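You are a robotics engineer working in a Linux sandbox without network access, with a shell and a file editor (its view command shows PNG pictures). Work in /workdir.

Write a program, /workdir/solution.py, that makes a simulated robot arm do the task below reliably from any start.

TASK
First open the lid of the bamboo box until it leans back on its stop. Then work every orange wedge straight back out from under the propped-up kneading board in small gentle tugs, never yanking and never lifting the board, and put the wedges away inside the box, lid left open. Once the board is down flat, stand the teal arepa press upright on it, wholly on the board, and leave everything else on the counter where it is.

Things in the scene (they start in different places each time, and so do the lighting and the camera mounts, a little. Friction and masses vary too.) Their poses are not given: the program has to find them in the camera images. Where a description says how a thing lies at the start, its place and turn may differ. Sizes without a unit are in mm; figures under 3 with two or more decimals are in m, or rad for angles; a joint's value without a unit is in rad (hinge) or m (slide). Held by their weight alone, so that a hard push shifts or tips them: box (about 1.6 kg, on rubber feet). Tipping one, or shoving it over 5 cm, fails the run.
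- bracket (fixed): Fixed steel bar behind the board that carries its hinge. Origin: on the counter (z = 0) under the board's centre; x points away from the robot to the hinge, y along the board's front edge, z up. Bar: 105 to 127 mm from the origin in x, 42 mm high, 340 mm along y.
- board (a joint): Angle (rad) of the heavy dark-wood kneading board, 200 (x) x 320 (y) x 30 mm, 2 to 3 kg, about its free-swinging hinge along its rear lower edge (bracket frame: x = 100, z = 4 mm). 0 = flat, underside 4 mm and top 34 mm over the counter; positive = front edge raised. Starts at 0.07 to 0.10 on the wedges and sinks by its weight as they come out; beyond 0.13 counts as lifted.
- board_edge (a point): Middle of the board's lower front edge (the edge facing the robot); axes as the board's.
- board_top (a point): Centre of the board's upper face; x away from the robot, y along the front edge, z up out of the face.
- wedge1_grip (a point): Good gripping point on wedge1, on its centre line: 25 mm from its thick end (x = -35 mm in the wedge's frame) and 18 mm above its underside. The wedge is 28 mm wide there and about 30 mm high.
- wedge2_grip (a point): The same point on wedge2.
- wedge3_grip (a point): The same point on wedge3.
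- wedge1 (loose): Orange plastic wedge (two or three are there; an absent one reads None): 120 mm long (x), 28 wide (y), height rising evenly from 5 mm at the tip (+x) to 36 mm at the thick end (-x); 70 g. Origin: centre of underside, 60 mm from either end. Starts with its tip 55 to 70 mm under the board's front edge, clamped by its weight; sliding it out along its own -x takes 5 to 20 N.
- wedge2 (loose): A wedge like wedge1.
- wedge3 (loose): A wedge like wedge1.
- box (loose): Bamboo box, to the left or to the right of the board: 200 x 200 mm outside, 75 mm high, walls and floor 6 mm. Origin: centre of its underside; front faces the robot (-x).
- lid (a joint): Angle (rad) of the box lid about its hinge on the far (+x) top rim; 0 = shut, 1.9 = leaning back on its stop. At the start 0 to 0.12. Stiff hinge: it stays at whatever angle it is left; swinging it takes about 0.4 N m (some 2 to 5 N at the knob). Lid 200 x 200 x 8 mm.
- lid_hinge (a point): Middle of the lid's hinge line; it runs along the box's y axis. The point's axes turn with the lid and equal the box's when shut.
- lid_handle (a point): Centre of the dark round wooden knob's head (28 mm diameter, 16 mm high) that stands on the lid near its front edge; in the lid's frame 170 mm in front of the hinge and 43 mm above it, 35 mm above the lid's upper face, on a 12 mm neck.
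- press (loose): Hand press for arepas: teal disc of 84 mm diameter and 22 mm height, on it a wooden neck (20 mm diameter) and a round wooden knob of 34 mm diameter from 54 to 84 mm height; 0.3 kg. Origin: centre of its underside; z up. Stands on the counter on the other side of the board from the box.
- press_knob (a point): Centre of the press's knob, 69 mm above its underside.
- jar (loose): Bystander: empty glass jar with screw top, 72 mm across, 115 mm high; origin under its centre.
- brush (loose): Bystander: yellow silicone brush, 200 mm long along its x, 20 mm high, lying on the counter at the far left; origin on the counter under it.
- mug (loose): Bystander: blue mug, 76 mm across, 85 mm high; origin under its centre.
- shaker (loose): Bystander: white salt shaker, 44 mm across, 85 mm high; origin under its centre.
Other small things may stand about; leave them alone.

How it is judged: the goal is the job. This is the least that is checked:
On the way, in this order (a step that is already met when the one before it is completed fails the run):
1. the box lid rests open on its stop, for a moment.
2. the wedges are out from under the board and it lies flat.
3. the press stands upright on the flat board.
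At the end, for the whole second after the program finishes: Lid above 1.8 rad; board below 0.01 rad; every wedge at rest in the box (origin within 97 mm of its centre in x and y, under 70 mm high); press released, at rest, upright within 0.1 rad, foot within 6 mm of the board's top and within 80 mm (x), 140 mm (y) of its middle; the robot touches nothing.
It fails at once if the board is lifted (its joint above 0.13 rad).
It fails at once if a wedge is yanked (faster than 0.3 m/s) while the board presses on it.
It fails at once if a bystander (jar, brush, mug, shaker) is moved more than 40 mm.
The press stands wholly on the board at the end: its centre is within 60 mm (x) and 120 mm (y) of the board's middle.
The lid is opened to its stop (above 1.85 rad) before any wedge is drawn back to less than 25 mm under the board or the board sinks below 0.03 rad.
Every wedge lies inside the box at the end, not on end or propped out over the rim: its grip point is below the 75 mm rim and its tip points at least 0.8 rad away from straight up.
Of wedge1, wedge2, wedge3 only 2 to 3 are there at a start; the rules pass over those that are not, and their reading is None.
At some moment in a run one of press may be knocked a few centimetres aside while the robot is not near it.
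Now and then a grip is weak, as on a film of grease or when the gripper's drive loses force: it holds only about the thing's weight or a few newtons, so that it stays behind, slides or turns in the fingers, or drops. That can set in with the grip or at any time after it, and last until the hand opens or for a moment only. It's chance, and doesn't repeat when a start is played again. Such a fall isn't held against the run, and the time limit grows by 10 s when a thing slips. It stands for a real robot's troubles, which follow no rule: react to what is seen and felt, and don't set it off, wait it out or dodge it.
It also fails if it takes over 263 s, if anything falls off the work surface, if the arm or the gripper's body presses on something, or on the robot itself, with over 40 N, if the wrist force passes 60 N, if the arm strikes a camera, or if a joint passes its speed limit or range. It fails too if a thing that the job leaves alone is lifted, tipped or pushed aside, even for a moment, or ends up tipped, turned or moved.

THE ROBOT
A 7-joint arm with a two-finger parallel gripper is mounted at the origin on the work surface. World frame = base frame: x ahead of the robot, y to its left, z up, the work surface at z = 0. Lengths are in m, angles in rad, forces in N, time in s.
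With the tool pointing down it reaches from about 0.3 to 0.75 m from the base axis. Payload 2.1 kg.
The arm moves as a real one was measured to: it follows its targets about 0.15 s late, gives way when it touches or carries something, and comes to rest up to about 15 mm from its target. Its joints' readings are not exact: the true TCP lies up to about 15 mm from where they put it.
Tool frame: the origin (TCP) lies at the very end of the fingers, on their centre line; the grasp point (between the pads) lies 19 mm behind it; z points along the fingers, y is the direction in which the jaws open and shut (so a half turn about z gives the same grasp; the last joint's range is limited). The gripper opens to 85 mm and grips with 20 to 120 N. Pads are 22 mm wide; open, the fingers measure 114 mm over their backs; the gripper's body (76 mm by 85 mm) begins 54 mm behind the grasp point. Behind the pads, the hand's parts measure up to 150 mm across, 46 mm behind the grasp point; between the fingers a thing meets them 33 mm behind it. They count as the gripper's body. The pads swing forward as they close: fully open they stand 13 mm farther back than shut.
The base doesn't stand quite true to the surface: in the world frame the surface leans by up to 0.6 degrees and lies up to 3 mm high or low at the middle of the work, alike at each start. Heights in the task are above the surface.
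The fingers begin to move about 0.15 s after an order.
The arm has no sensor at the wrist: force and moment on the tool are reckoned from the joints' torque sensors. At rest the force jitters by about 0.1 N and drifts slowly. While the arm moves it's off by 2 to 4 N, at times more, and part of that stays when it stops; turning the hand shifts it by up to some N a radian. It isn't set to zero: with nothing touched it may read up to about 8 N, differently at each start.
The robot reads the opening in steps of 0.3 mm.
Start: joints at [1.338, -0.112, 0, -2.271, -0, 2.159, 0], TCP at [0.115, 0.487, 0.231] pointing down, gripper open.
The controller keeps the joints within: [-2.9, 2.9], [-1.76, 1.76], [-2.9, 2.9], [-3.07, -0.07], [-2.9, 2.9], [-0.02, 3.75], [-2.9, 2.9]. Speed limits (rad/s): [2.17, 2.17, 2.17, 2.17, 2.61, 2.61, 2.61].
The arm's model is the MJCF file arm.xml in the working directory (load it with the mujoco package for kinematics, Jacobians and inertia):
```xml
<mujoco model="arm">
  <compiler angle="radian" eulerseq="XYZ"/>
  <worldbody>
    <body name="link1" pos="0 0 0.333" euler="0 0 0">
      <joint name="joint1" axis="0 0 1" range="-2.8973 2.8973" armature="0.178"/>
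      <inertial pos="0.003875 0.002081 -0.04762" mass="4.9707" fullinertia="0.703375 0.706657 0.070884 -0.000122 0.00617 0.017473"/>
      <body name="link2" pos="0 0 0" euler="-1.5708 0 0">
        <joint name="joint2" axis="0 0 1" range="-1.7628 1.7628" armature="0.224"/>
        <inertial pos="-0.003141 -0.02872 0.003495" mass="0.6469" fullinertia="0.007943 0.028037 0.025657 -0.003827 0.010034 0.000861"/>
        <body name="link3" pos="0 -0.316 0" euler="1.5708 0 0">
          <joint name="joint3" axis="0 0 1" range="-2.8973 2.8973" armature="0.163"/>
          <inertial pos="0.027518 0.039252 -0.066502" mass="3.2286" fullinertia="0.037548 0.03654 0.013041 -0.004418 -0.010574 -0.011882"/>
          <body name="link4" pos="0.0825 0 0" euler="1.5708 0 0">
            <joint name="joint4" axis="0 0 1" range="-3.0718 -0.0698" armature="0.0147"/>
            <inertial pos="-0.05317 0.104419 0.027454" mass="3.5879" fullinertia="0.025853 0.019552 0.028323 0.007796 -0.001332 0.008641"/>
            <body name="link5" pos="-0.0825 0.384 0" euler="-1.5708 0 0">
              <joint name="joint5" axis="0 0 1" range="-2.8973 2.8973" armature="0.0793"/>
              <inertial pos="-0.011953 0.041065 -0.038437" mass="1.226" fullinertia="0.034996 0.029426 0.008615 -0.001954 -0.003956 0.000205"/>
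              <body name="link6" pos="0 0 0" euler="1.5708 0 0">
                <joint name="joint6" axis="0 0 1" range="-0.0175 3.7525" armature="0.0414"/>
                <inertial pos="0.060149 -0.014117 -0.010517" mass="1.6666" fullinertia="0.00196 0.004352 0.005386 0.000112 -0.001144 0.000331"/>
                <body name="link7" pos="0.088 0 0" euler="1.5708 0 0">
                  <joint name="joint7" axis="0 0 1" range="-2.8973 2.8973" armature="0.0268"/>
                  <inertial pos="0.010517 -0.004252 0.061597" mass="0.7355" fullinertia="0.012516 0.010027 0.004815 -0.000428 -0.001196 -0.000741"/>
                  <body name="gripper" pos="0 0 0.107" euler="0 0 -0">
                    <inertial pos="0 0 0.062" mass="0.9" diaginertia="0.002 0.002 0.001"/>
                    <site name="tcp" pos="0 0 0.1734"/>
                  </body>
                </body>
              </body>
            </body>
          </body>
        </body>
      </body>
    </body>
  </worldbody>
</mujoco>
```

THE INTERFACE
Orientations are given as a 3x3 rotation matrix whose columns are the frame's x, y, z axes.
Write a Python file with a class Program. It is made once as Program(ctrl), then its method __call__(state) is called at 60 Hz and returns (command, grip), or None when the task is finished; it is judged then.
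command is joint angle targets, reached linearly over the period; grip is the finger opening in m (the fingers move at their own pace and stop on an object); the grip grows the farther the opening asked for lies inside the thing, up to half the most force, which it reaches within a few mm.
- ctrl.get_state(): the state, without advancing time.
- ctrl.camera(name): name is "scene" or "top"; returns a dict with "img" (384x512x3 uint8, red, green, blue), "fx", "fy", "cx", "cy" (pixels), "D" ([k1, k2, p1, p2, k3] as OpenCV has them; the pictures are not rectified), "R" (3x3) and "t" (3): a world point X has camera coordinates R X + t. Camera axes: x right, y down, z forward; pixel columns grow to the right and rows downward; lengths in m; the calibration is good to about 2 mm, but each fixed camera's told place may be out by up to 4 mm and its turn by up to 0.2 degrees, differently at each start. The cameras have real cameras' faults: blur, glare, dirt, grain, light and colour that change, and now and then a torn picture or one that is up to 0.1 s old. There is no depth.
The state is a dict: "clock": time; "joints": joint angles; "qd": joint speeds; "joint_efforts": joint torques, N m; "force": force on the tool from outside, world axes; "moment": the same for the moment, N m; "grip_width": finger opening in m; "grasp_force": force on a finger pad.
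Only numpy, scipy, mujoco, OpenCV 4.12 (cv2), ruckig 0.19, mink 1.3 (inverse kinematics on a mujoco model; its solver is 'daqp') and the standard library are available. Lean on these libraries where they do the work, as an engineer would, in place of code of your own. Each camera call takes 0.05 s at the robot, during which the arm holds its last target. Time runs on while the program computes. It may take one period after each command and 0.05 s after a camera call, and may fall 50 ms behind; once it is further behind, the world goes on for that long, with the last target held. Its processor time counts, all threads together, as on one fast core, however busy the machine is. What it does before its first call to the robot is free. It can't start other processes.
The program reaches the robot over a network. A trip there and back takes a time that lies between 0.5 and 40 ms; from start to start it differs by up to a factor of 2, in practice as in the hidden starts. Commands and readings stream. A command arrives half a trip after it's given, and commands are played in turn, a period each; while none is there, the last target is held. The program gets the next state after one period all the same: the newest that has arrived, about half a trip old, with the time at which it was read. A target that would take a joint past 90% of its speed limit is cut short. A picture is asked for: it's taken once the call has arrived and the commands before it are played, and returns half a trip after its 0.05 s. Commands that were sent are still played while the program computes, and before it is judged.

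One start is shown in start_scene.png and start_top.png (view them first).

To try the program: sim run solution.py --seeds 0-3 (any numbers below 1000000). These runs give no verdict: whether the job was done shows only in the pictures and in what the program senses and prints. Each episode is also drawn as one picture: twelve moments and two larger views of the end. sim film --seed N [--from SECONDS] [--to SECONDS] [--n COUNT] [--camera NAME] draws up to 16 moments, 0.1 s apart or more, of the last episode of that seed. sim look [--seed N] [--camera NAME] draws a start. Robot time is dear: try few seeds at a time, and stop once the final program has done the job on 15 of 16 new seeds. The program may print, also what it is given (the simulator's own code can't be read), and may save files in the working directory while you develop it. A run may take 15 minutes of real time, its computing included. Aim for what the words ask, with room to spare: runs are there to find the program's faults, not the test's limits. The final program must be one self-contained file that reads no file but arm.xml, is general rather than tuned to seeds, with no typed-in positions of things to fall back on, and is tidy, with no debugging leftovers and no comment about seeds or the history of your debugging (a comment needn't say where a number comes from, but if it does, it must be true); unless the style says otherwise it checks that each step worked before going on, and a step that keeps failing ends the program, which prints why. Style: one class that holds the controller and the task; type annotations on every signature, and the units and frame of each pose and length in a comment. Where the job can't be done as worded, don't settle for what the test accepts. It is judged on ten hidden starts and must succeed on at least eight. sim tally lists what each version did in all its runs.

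```bash
cd /workdir; ls -la; sim --help; nproc; python -V
```

View /workdir/start_scene.png

View /workdir/start_top.png

```text
total 472
drwxr-xr-x  3 agent agent   4096 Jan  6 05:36 .
drwxr-xr-x 23 root  root    4096 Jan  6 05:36 ..
-rw-r--r--  1 agent agent   2534 Jan  1  1970 arm.xml
drwxr-xr-x  2 agent agent   4096 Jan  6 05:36 pics
-rw-r--r--  1 agent agent 246595 Jan  1  1970 start_scene.png
-rw-r--r--  1 agent agent 215928 Jan  1  1970 start_top.png
usage: sim [-h] {run,look,film,tally} ...

positional arguments:
  {run,look,film,tally}

options:
  -h, --help            show this help message and exit
4
Python 3.13.15
```

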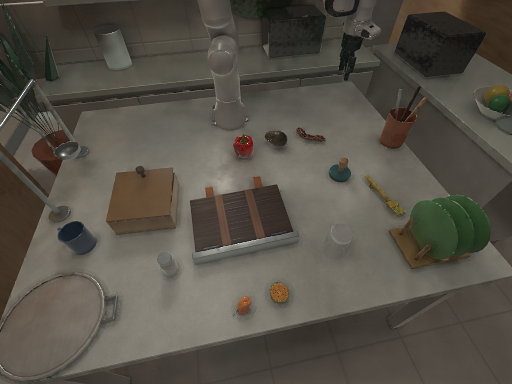

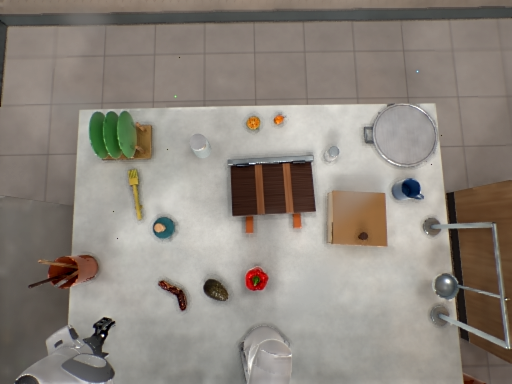

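```bash
cd /workdir; for c in run look film tally; do sim $c --help; done; ls pics; sim tally; pip list 2>/dev/null
```

```text
usage: sim run [-h] [--seeds SEEDS] [--film] program

positional arguments:
  program

options:
  -h, --help     show this help message and exit
  --seeds SEEDS
  --film
usage: sim look [-h] [--seed SEED] [--camera CAMERA]

options:
  -h, --help       show this help message and exit
  --seed SEED
  --camera CAMERA
usage: sim film [-h] [--seed SEED] [--from START] [--to STOP] [--n N]
                [--camera CAMERA]

options:
  -h, --help       show this help message and exit
  --seed SEED
  --from START
  --to STOP
  --n N
  --camera CAMERA
usage: sim tally [-h] [program]

positional arguments:
  program

options:
  -h, --help  show this help message and exit
no runs yet
```

```bash
cd /workdir; time sim look --seed 1; sim look --seed 2 --camera top; sim look --seed 2 --camera foo; ls -la . pics; python -c "import cv2,mink,ruckig,mujoco,scipy;print(mujoco.__version__,scipy.__version__)"; python -c "import matplotlib"
```

```text
picture: /workdir/pics/look_1.png
picture: /workdir/pics/look_2.png
.:
total 472
drwxr-xr-x  3 agent agent   4096 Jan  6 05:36 .
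drwxr-xr-x 23 root  root    4096 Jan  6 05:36 ..
-rw-r--r--  1 agent agent   2534 Jan  1  1970 arm.xml
drwxr-xr-x  2 agent agent   4096 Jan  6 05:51 pics
-rw-r--r--  1 agent agent 246595 Jan  1  1970 start_scene.png
-rw-r--r--  1 agent agent 215928 Jan  1  1970 start_top.png

pics:
total 596
drwxr-xr-x 2 agent agent   4096 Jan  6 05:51 .
drwxr-xr-x 3 agent agent   4096 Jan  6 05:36 ..
-rw-r--r-- 1 agent agent 224418 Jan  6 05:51 look_1.png
-rw-r--r-- 1 agent agent 375776 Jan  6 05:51 look_2.png
3.10.0 1.16.1

real	0m3.634s
user	0m0.026s
sys	0m0.018s
refused: cameras: scene, top
Traceback (most recent call last):
  File "<string>", line 1, in <module>
    import matplotlib
ModuleNotFoundError: No module named 'matplotlib'
```

View /workdir/pics/look_1.png

View /workdir/pics/look_2.png

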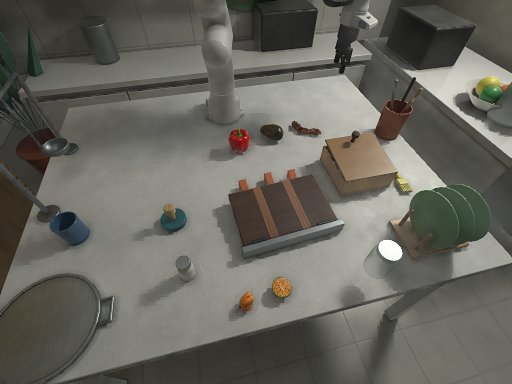

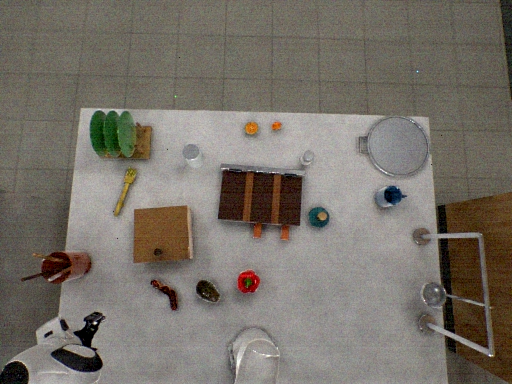

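```bash
cd /workdir; mkdir -p data; cat > grab.py <<'E'
import numpy as np, pickle, time, os
class Program:
    def __init__(s, ctrl):
        s.c=ctrl; s.n=0; s.d={'scene':[], 'top':[]}
    def __call__(s, st):
        if s.n==0: s.q=np.array(st['joints']); print(st, os.getcwd(), dict(os.environ).keys())
        s.n+=1
        if s.n<=6:
            for k in s.d: s.d[k].append(s.c.camera(k))
            return s.q,0.085
        f='data/g_%d.pkl'%int(time.time()*1000)
        pickle.dump(s.d,open(f,'wb')); print(f, st['clock'])
        for k in s.d: print({a:b for a,b in s.d[k][0].items() if a!='img'})
        return None
E
sed -i 's/, os.getcwd(), dict(os.environ).keys()//' grab.py
time sim run grab.py --seeds 0-1; ls data pics
```

```text
seed 0: ran (2.12 s)
  peaks (forces smoothed over 0.04 s; joint_speed as a share of its limit): {'wrist_N': 0.11, 'joint_speed': 0.0}
  printed:
    {'clock': 0.0, 'joints': array([ 1.33799408e+00, -1.12594069e-01,  1.15196698e-05, -2.27335959e+00,
           -2.31554498e-07,  2.15917381e+00,  1.13662400e-05]), 'qd': array([-0.0021514 , -0.00120284, -0.00170759, -0.00032055,  0.00108278,
            0.00314235,  0.00021922]), 'joint_efforts': array([  0.6986414 , -27.27505656,   0.6063886 ,  22.92149701,
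             0.82142606,   2.29544771,  -0.05526908]), 'force': array([ 1.51907651,  1.17251944, -1.85251823]), 'moment': array([ 0.15911385, -0.34610118, -0.08948446]), 'grasp_force': 0.0, 'grip_width': 0.085544}
    data/g_1799215372238.pkl 0.8083
    {'fx': 264.21333333333337, 'fy': 264.21333333333337, 'cx': 255.5, 'cy': 191.5, 'D': array([-0.0033,  0.0014,  0.    ,  0.    ,  0.    ]), 'R': array([[ 0.17988078,  0.98360896,  0.01250289],
           [ 0.78255688, -0.13538835, -0.60767979],
           [-0.59602654,  0.11909414, -0.79408372]]), 't': array([-0.11211274, -0.38997213,  1.29133828])}
    {'fx': 312.04, 'fy': 311.72800000000007, 'cx': 257.044, 'cy': 192.276, 'D': array([-5.334e-02,  6.130e-02,  9.000e-05,  2.300e-04, -2.032e-02]), 'R': array([[-0.00588867, -0.99996345, -0.00619879],
           [-0.98772136,  0.00678411, -0.1560785 ],
           [ 0.15611484,  0.00520358, -0.9877252 ]]), 't': array([-0.00282266,  0.59365248,  1.15101401])}
seed 1: ran (2.11 s)
  peaks (forces smoothed over 0.04 s; joint_speed as a share of its limit): {'wrist_N': 0.12, 'joint_speed': 0.0}
  printed:
    {'clock': 0.0, 'joints': array([ 1.33800137e+00, -1.12587386e-01,  1.34999767e-06, -2.27336685e+00,
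            1.82841278e-06,  2.15919310e+00, -3.04739858e-06]), 'qd': array([-0.00185754, -0.00045653,  0.00212644,  0.00141794,  0.00133503,
            0.00161696,  0.00079495]), 'joint_efforts': array([  0.20971037, -26.64783077,   0.15623391,  23.66472977,
             0.56303594,   2.94592867,  -0.04300772]), 'force': array([-0.30808505, -2.36348793, -0.51130686]), 'moment': array([-0.0978802 ,  0.01791956, -0.06905857]), 'grasp_force': 0.0, 'grip_width': 0.085544}
    data/g_1799215371042.pkl 0.8
    {'fx': 264.21333333333337, 'fy': 264.21333333333337, 'cx': 255.5, 'cy': 191.5, 'D': array([-0.0033,  0.0014,  0.    ,  0.    ,  0.    ]), 'R': array([[ 0.2327992 ,  0.97243347,  0.01332986],
           [ 0.7543796 , -0.17191318, -0.63352765],
           [-0.61377191,  0.1575405 , -0.77360522]]), 't': array([-0.14858185, -0.37041385,  1.27642743])}
    {'fx': 312.04, 'fy': 311.72800000000007, 'cx': 257.044, 'cy': 192.276, 'D': array([-5.334e-02,  6.130e-02,  9.000e-05,  2.300e-04, -2.032e-02]), 'R': array([[-0.02032572, -0.99974575, -0.00976269],
           [-0.98631457,  0.02164874, -0.16344694],
           [ 0.16361673,  0.0063069 , -0.98650382]]), 't': array([0.0166418 , 0.59016862, 1.17204666])}
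seed 0 drawn, picture: /workdir/pics/film_2_0.png
seed 1 drawn, picture: /workdir/pics/film_2_1.png
2 run
data:
g_1799215371042.pkl
g_1799215372238.pkl

pics:
film_2_0.png
film_2_1.png
look_1.png
look_2.png

real	0m8.340s
user	0m0.019s
sys	0m0.012s
```

```bash
cd /workdir; mv data/g_1799215372238.pkl data/s0.pkl; mv data/g_1799215371042.pkl data/s1.pkl; sed -i '/for k in s.d: print/d; s/; print(st)//' grab.py; sim run grab.py --seeds 2-23 > o.txt; python - <<'E'
import re,os
t=open('o.txt').read()
for s,f in re.findall(r'seed (\d+): ran.*?(data/g_\d+.pkl)',t,re.S): os.rename(f,f'data/s{s}.pkl')
E
cat > common.py <<'E'
import numpy as np, cv2, pickle
def load(s): return pickle.load(open(f'data/s{s}.pkl','rb'))
def med(fr): return np.median(np.stack([f['img'] for f in fr]),0).astype(np.float32)
def proj(c,X):
    X=np.asarray(X,float); P=X@c['R'].T+c['t']; x=P[...,0]/P[...,2]; y=P[...,1]/P[...,2]
    k1,k2,p1,p2,k3=c['D']; r=x*x+y*y; g=1+r*(k1+r*(k2+r*k3))
    return np.stack([c['fx']*(x*g+2*p1*x*y+p2*(r+2*x*x))+c['cx'],c['fy']*(y*g+p1*(r+2*y*y)+2*p2*x*y)+c['cy']],-1)
def ortho(c,img,z,x0=.2,x1=.85,y0=-.6,y1=.6,res=.002):
    xs=np.arange(x1,x0,-res); ys=np.arange(y1,y0,-res); X,Y=np.meshgrid(xs,ys,indexing='ij')
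    uv=proj(c,np.stack([X,Y,0*X+z],-1)).astype(np.float32)
    return cv2.remap(img,uv[...,0],uv[...,1],cv2.INTER_CUBIC)
def save(n,im): cv2.imwrite(n,np.clip(im,0,255).astype(np.uint8)[...,::-1])
E
python - <<'E'
from common import *
for a in (0,12):
    o=[ortho(load(s)['top'][0],med(load(s)['top']),.03) for s in range(a,a+12)]
    save(f'pics/o{a}.png',np.vstack([np.hstack(o[i:i+3]) for i in range(0,12,3)]))
d=load(0)
for k in d: print(-d[k][0]['R'].T@d[k][0]['t'])
E
```

View /workdir/pics/o0.png

View /workdir/pics/o12.png

View /workdir/pics/film_2_1.png

```text
[ 1.09501419 -0.0963134   0.78985426]
[ 0.40665624 -0.01283935  1.22952443]
```

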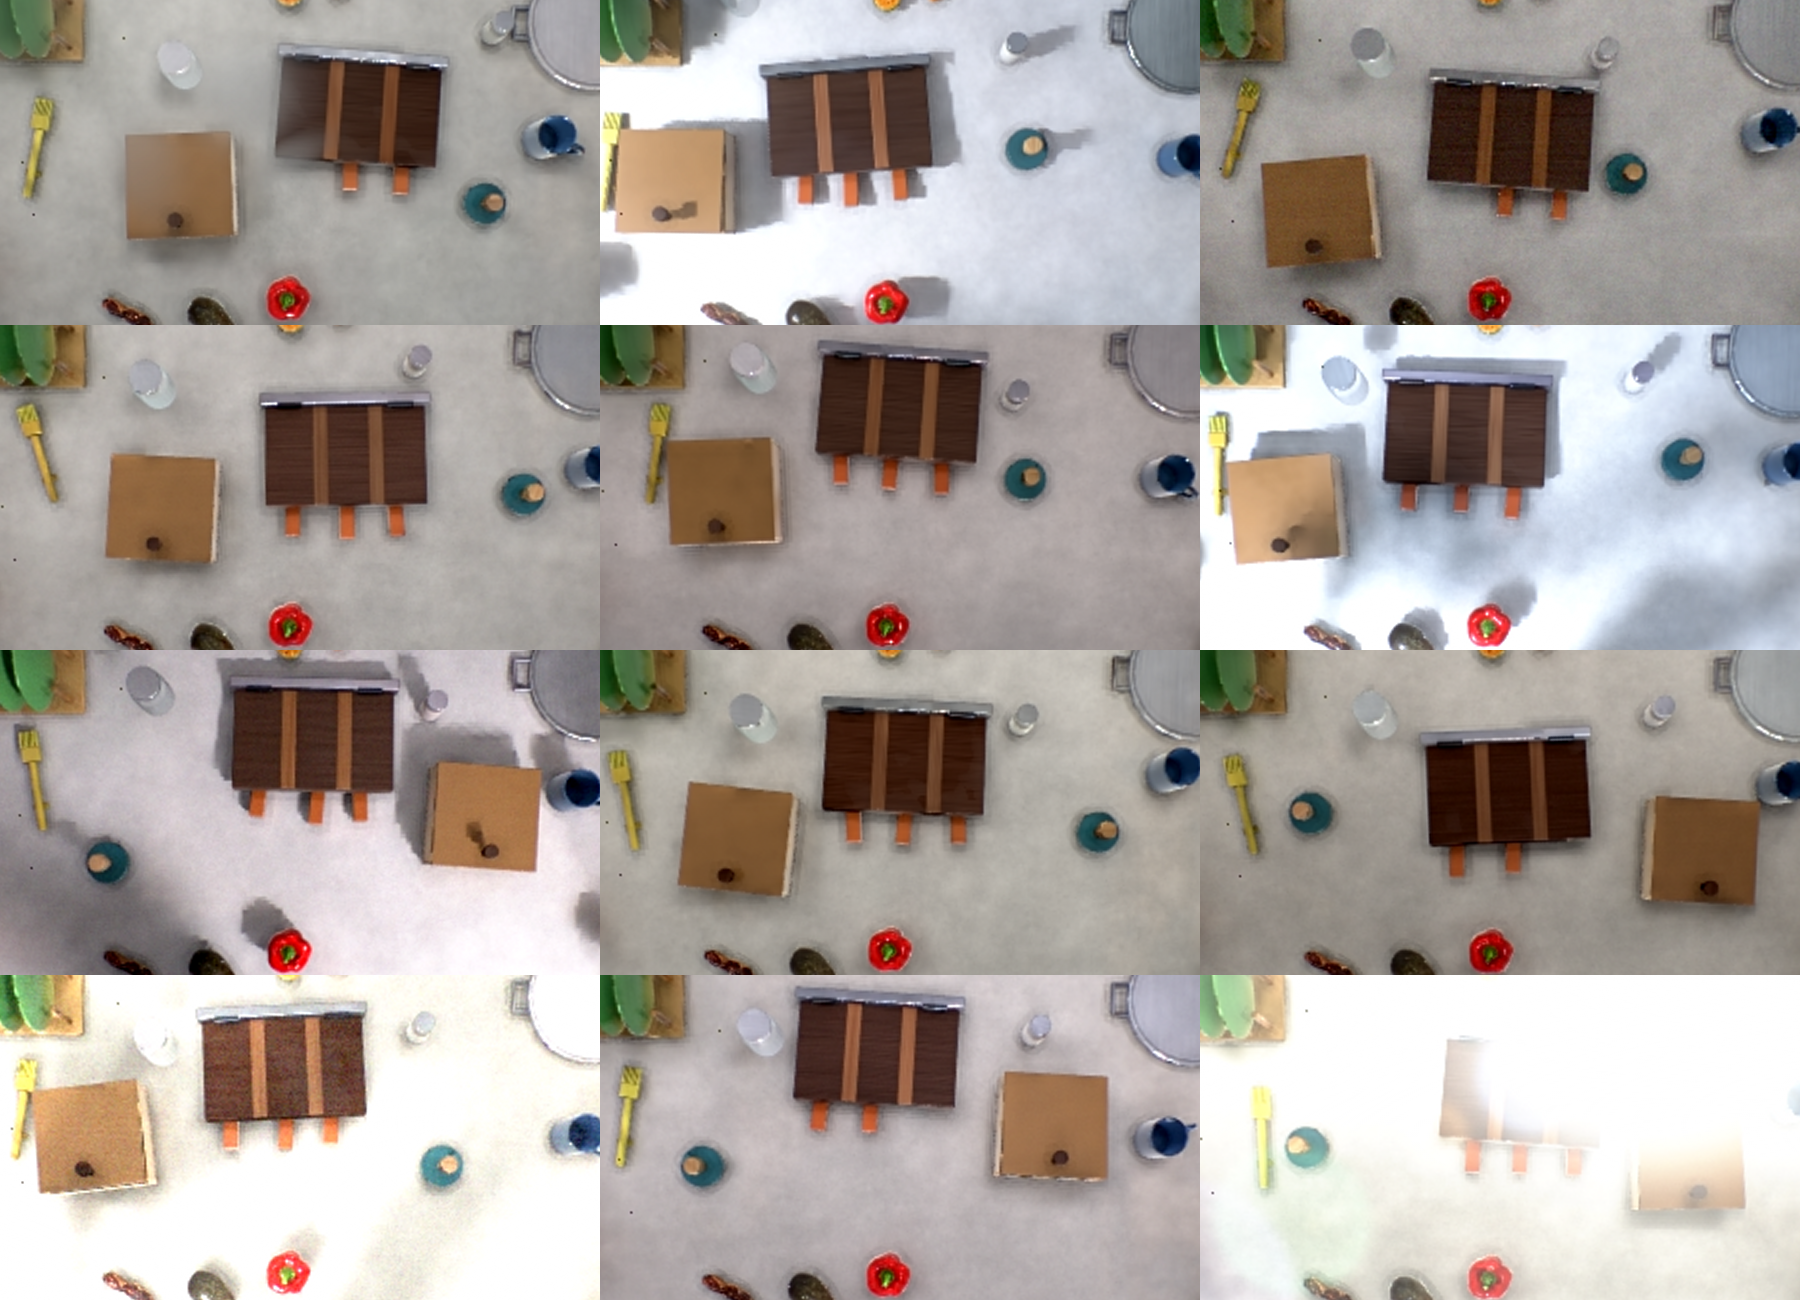

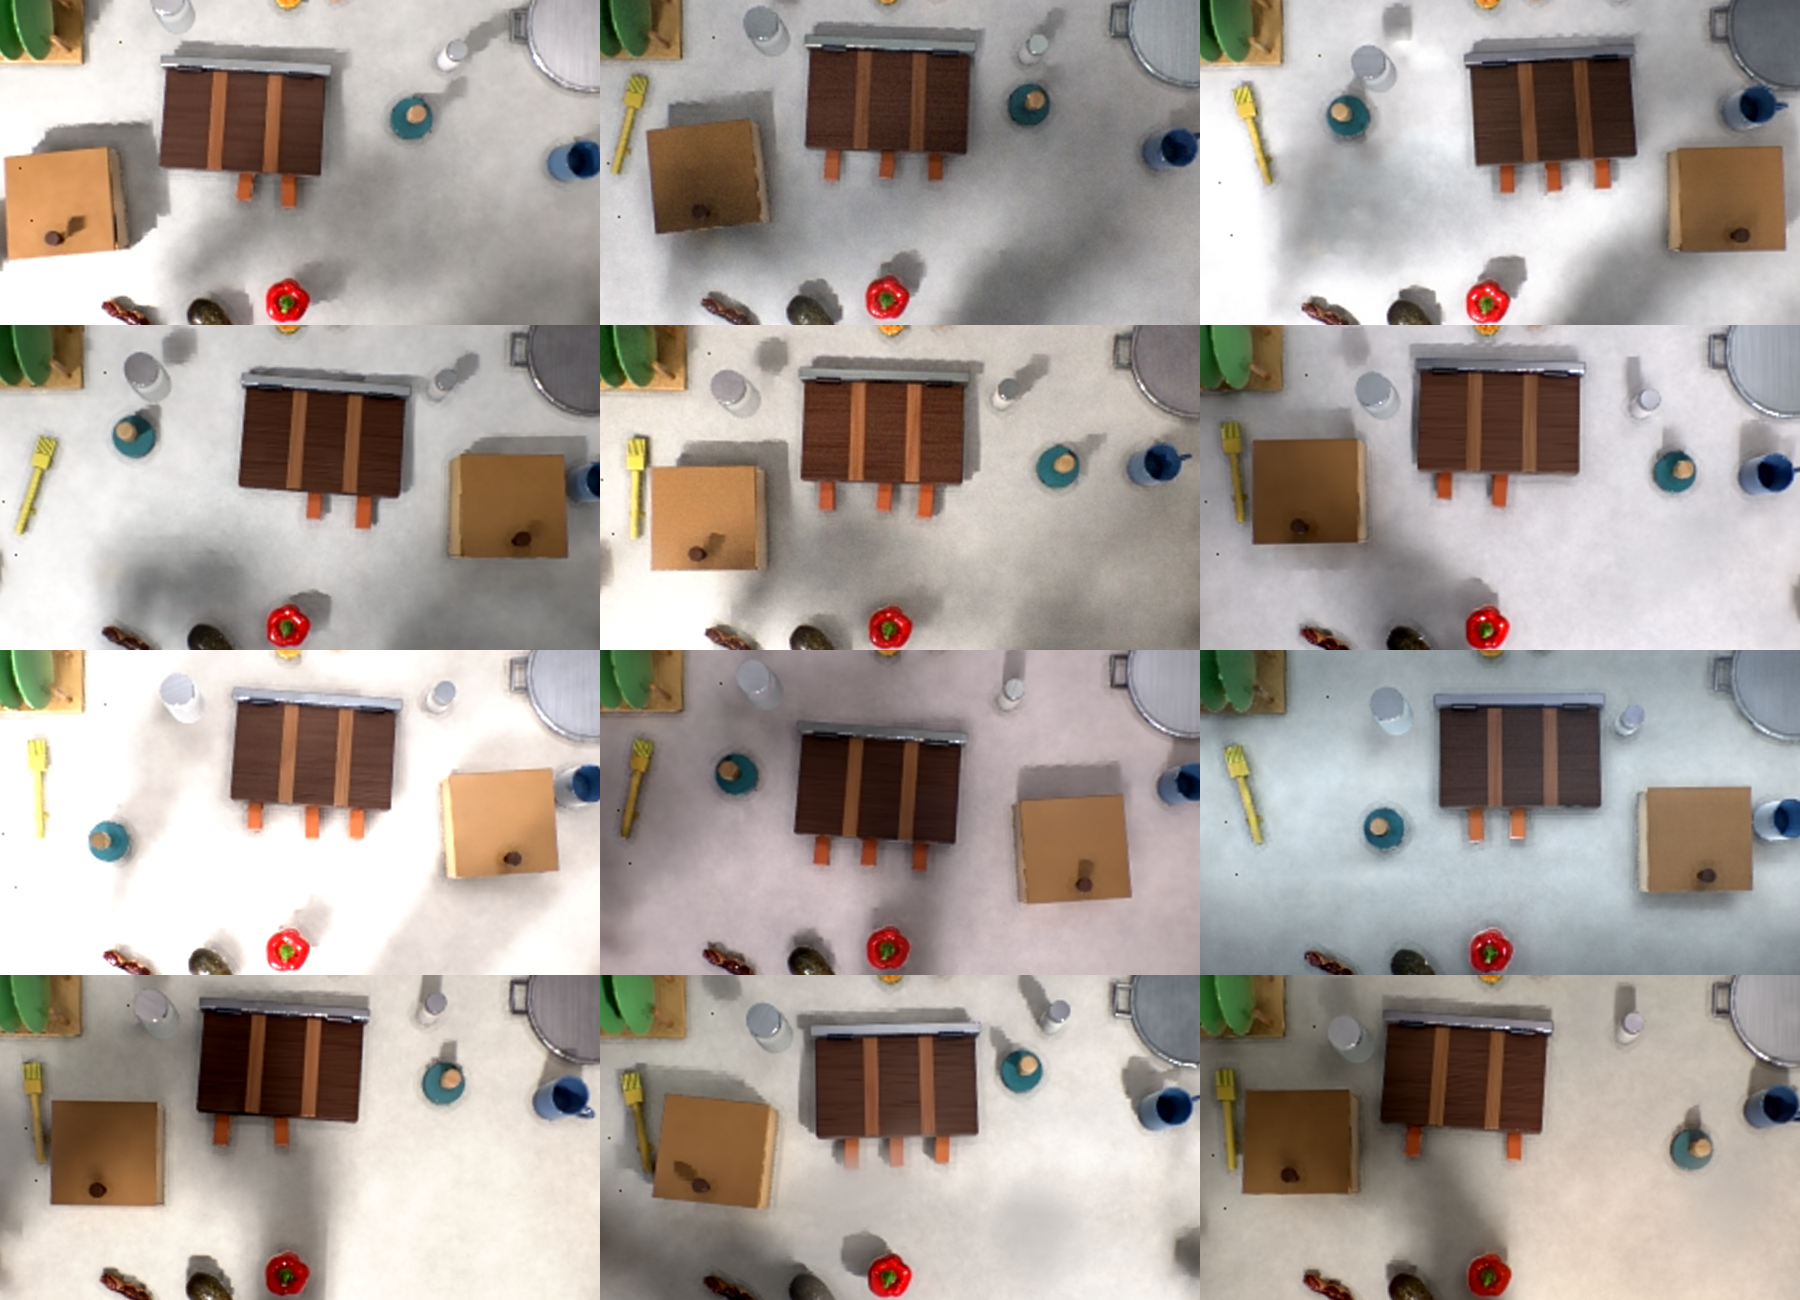

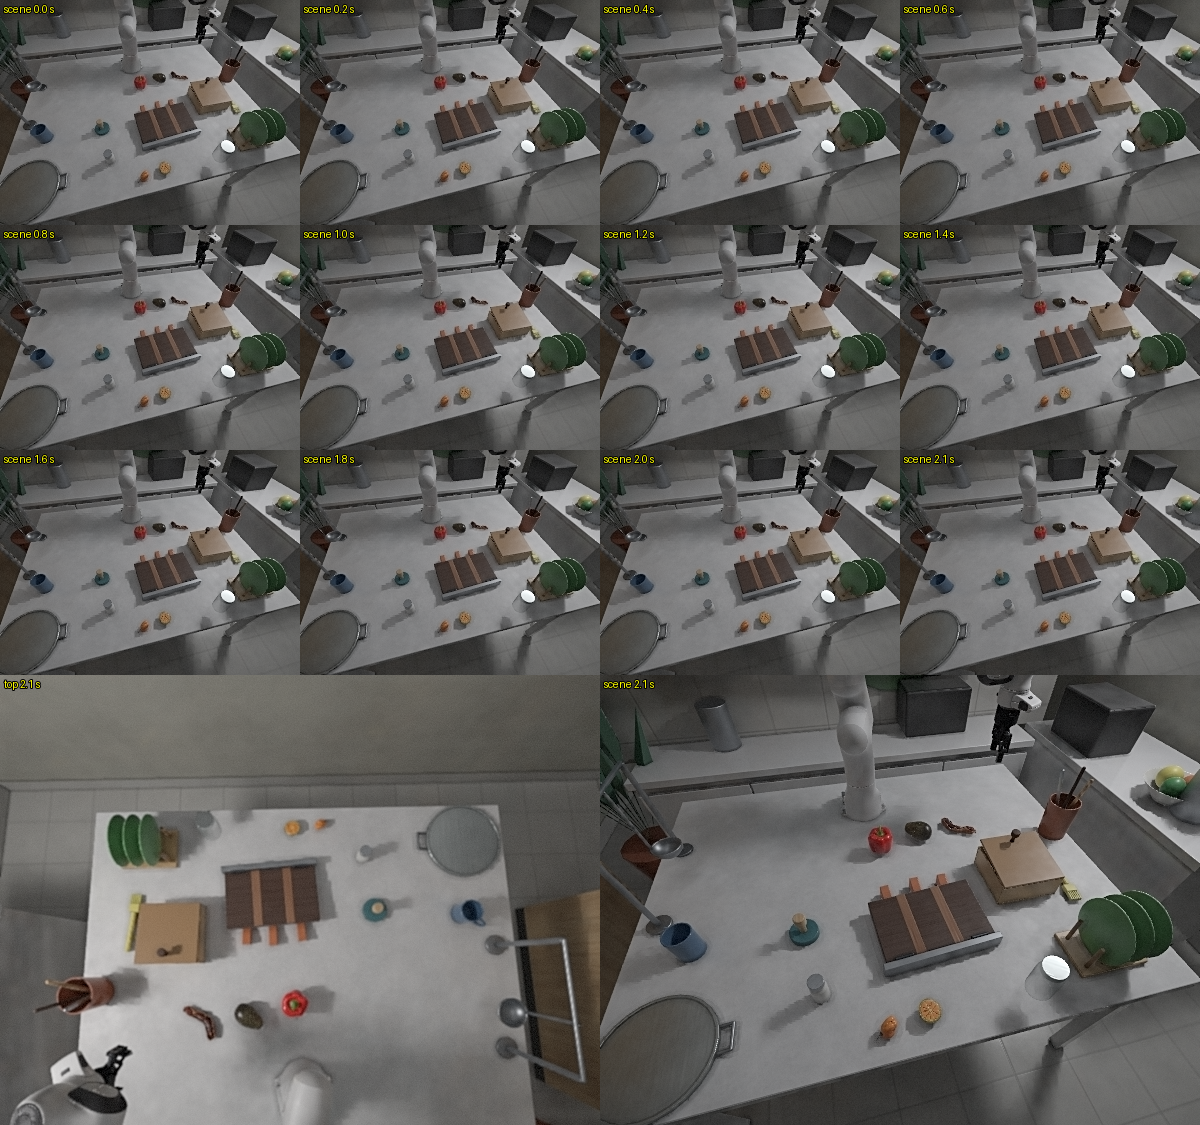

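```bash
cd /workdir; python - <<'E'
from common import *
o=[cv2.resize(med(load(s)['scene'])[90:290,70:430],None,fx=1.4,fy=1.4,interpolation=cv2.INTER_CUBIC) for s in range(24)]
save('pics/a.png',np.vstack([np.hstack(o[i:i+4]) for i in range(0,24,4)]))
o=[cv2.resize(med(load(s)['scene'])[0:110,290:400],None,fx=4,fy=4,interpolation=cv2.INTER_CUBIC) for s in range(4)]
p=[cv2.resize(med(load(s)['top'])[274:384,20:130],None,fx=4,fy=4,interpolation=cv2.INTER_CUBIC) for s in range(4)]
save('pics/b.png',np.vstack([np.hstack(o),np.hstack(p)]))
for s in range(24):
    d=load(s); print(s,[( (-d[k][0]['R'].T@d[k][0]['t']).round(2), np.std([f['img'].astype(float) for f in d[k]],0).mean().round(1), np.ptp([f['img'].mean() for f in d[k]]).round(1)) for k in d])
E
```

View /workdir/pics/a.png

View /workdir/pics/b.png

```text
0 [(array([ 1.1 , -0.1 ,  0.79]), np.float64(9.1), np.float64(2.6)), (array([ 0.41, -0.01,  1.23]), np.float64(0.3), np.float64(0.0))]
1 [(array([ 1.1 , -0.12,  0.75]), np.float64(1.5), np.float64(0.6)), (array([ 0.39, -0.  ,  1.25]), np.float64(0.4), np.float64(0.0))]
2 [(array([ 1.11, -0.09,  0.78]), np.float64(1.6), np.float64(0.5)), (array([0.4 , 0.01, 1.26]), np.float64(5.9), np.float64(0.7))]
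3 [(array([ 1.11, -0.11,  0.78]), np.float64(1.5), np.float64(0.5)), (array([ 0.41, -0.  ,  1.26]), np.float64(1.8), np.float64(0.2))]
4 [(array([ 1.11, -0.08,  0.78]), np.float64(3.0), np.float64(1.2)), (array([ 0.39, -0.02,  1.25]), np.float64(4.5), np.float64(1.4))]
5 [(array([ 1.1 , -0.11,  0.78]), np.float64(4.5), np.float64(0.2)), (array([0.4 , 0.01, 1.24]), np.float64(0.3), np.float64(0.0))]
6 [(array([ 1.1 , -0.11,  0.78]), np.float64(2.1), np.float64(0.1)), (array([ 0.43, -0.02,  1.24]), np.float64(4.5), np.float64(1.4))]
7 [(array([ 1.09, -0.11,  0.75]), np.float64(0.5), np.float64(0.1)), (array([ 0.39, -0.01,  1.24]), np.float64(0.7), np.float64(0.2))]
8 [(array([ 1.13, -0.1 ,  0.75]), np.float64(0.2), np.float64(0.0)), (array([0.42, 0.01, 1.25]), np.float64(4.9), np.float64(2.6))]
9 [(array([ 1.1 , -0.09,  0.76]), np.float64(1.3), np.float64(0.1)), (array([ 0.4 , -0.  ,  1.26]), np.float64(6.5), np.float64(0.2))]
10 [(array([ 1.1 , -0.09,  0.77]), np.float64(1.0), np.float64(0.1)), (array([ 0.43, -0.01,  1.26]), np.float64(1.6), np.float64(0.1))]
11 [(array([ 1.09, -0.08,  0.78]), np.float64(0.2), np.float64(0.0)), (array([ 0.4 , -0.01,  1.26]), np.float64(14.1), np.float64(5.7))]
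12 [(array([ 1.1 , -0.09,  0.79]), np.float64(0.6), np.float64(0.2)), (array([0.41, 0.01, 1.24]), np.float64(1.3), np.float64(0.1))]
13 [(array([ 1.12, -0.1 ,  0.78]), np.float64(1.0), np.float64(0.0)), (array([ 0.43, -0.01,  1.26]), np.float64(3.8), np.float64(0.2))]
14 [(array([ 1.11, -0.11,  0.77]), np.float64(9.5), np.float64(2.5)), (array([ 0.42, -0.  ,  1.25]), np.float64(13.1), np.float64(6.5))]
15 [(array([ 1.1 , -0.12,  0.76]), np.float64(0.9), np.float64(0.3)), (array([0.4 , 0.  , 1.26]), np.float64(0.9), np.float64(0.0))]
16 [(array([ 1.12, -0.1 ,  0.77]), np.float64(0.9), np.float64(0.2)), (array([ 0.4 , -0.02,  1.25]), np.float64(3.7), np.float64(0.2))]
17 [(array([ 1.11, -0.11,  0.78]), np.float64(1.3), np.float64(0.3)), (array([0.43, 0.01, 1.24]), np.float64(3.3), np.float64(1.4))]
18 [(array([ 1.11, -0.09,  0.76]), np.float64(3.4), np.float64(1.3)), (array([ 0.41, -0.02,  1.25]), np.float64(0.9), np.float64(0.0))]
19 [(array([ 1.12, -0.11,  0.77]), np.float64(1.4), np.float64(0.1)), (array([ 0.42, -0.01,  1.25]), np.float64(0.4), np.float64(0.0))]
20 [(array([ 1.11, -0.11,  0.79]), np.float64(0.4), np.float64(0.0)), (array([0.42, 0.01, 1.26]), np.float64(19.5), np.float64(7.9))]
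21 [(array([ 1.1 , -0.12,  0.79]), np.float64(0.2), np.float64(0.0)), (array([0.42, 0.01, 1.24]), np.float64(1.1), np.float64(0.3))]
22 [(array([ 1.11, -0.08,  0.79]), np.float64(0.2), np.float64(0.0)), (array([ 0.4 , -0.01,  1.23]), np.float64(16.0), np.float64(5.2))]
23 [(array([ 1.1 , -0.09,  0.77]), np.float64(0.8), np.float64(0.1)), (array([0.41, 0.  , 1.26]), np.float64(0.3), np.float64(0.0))]
```

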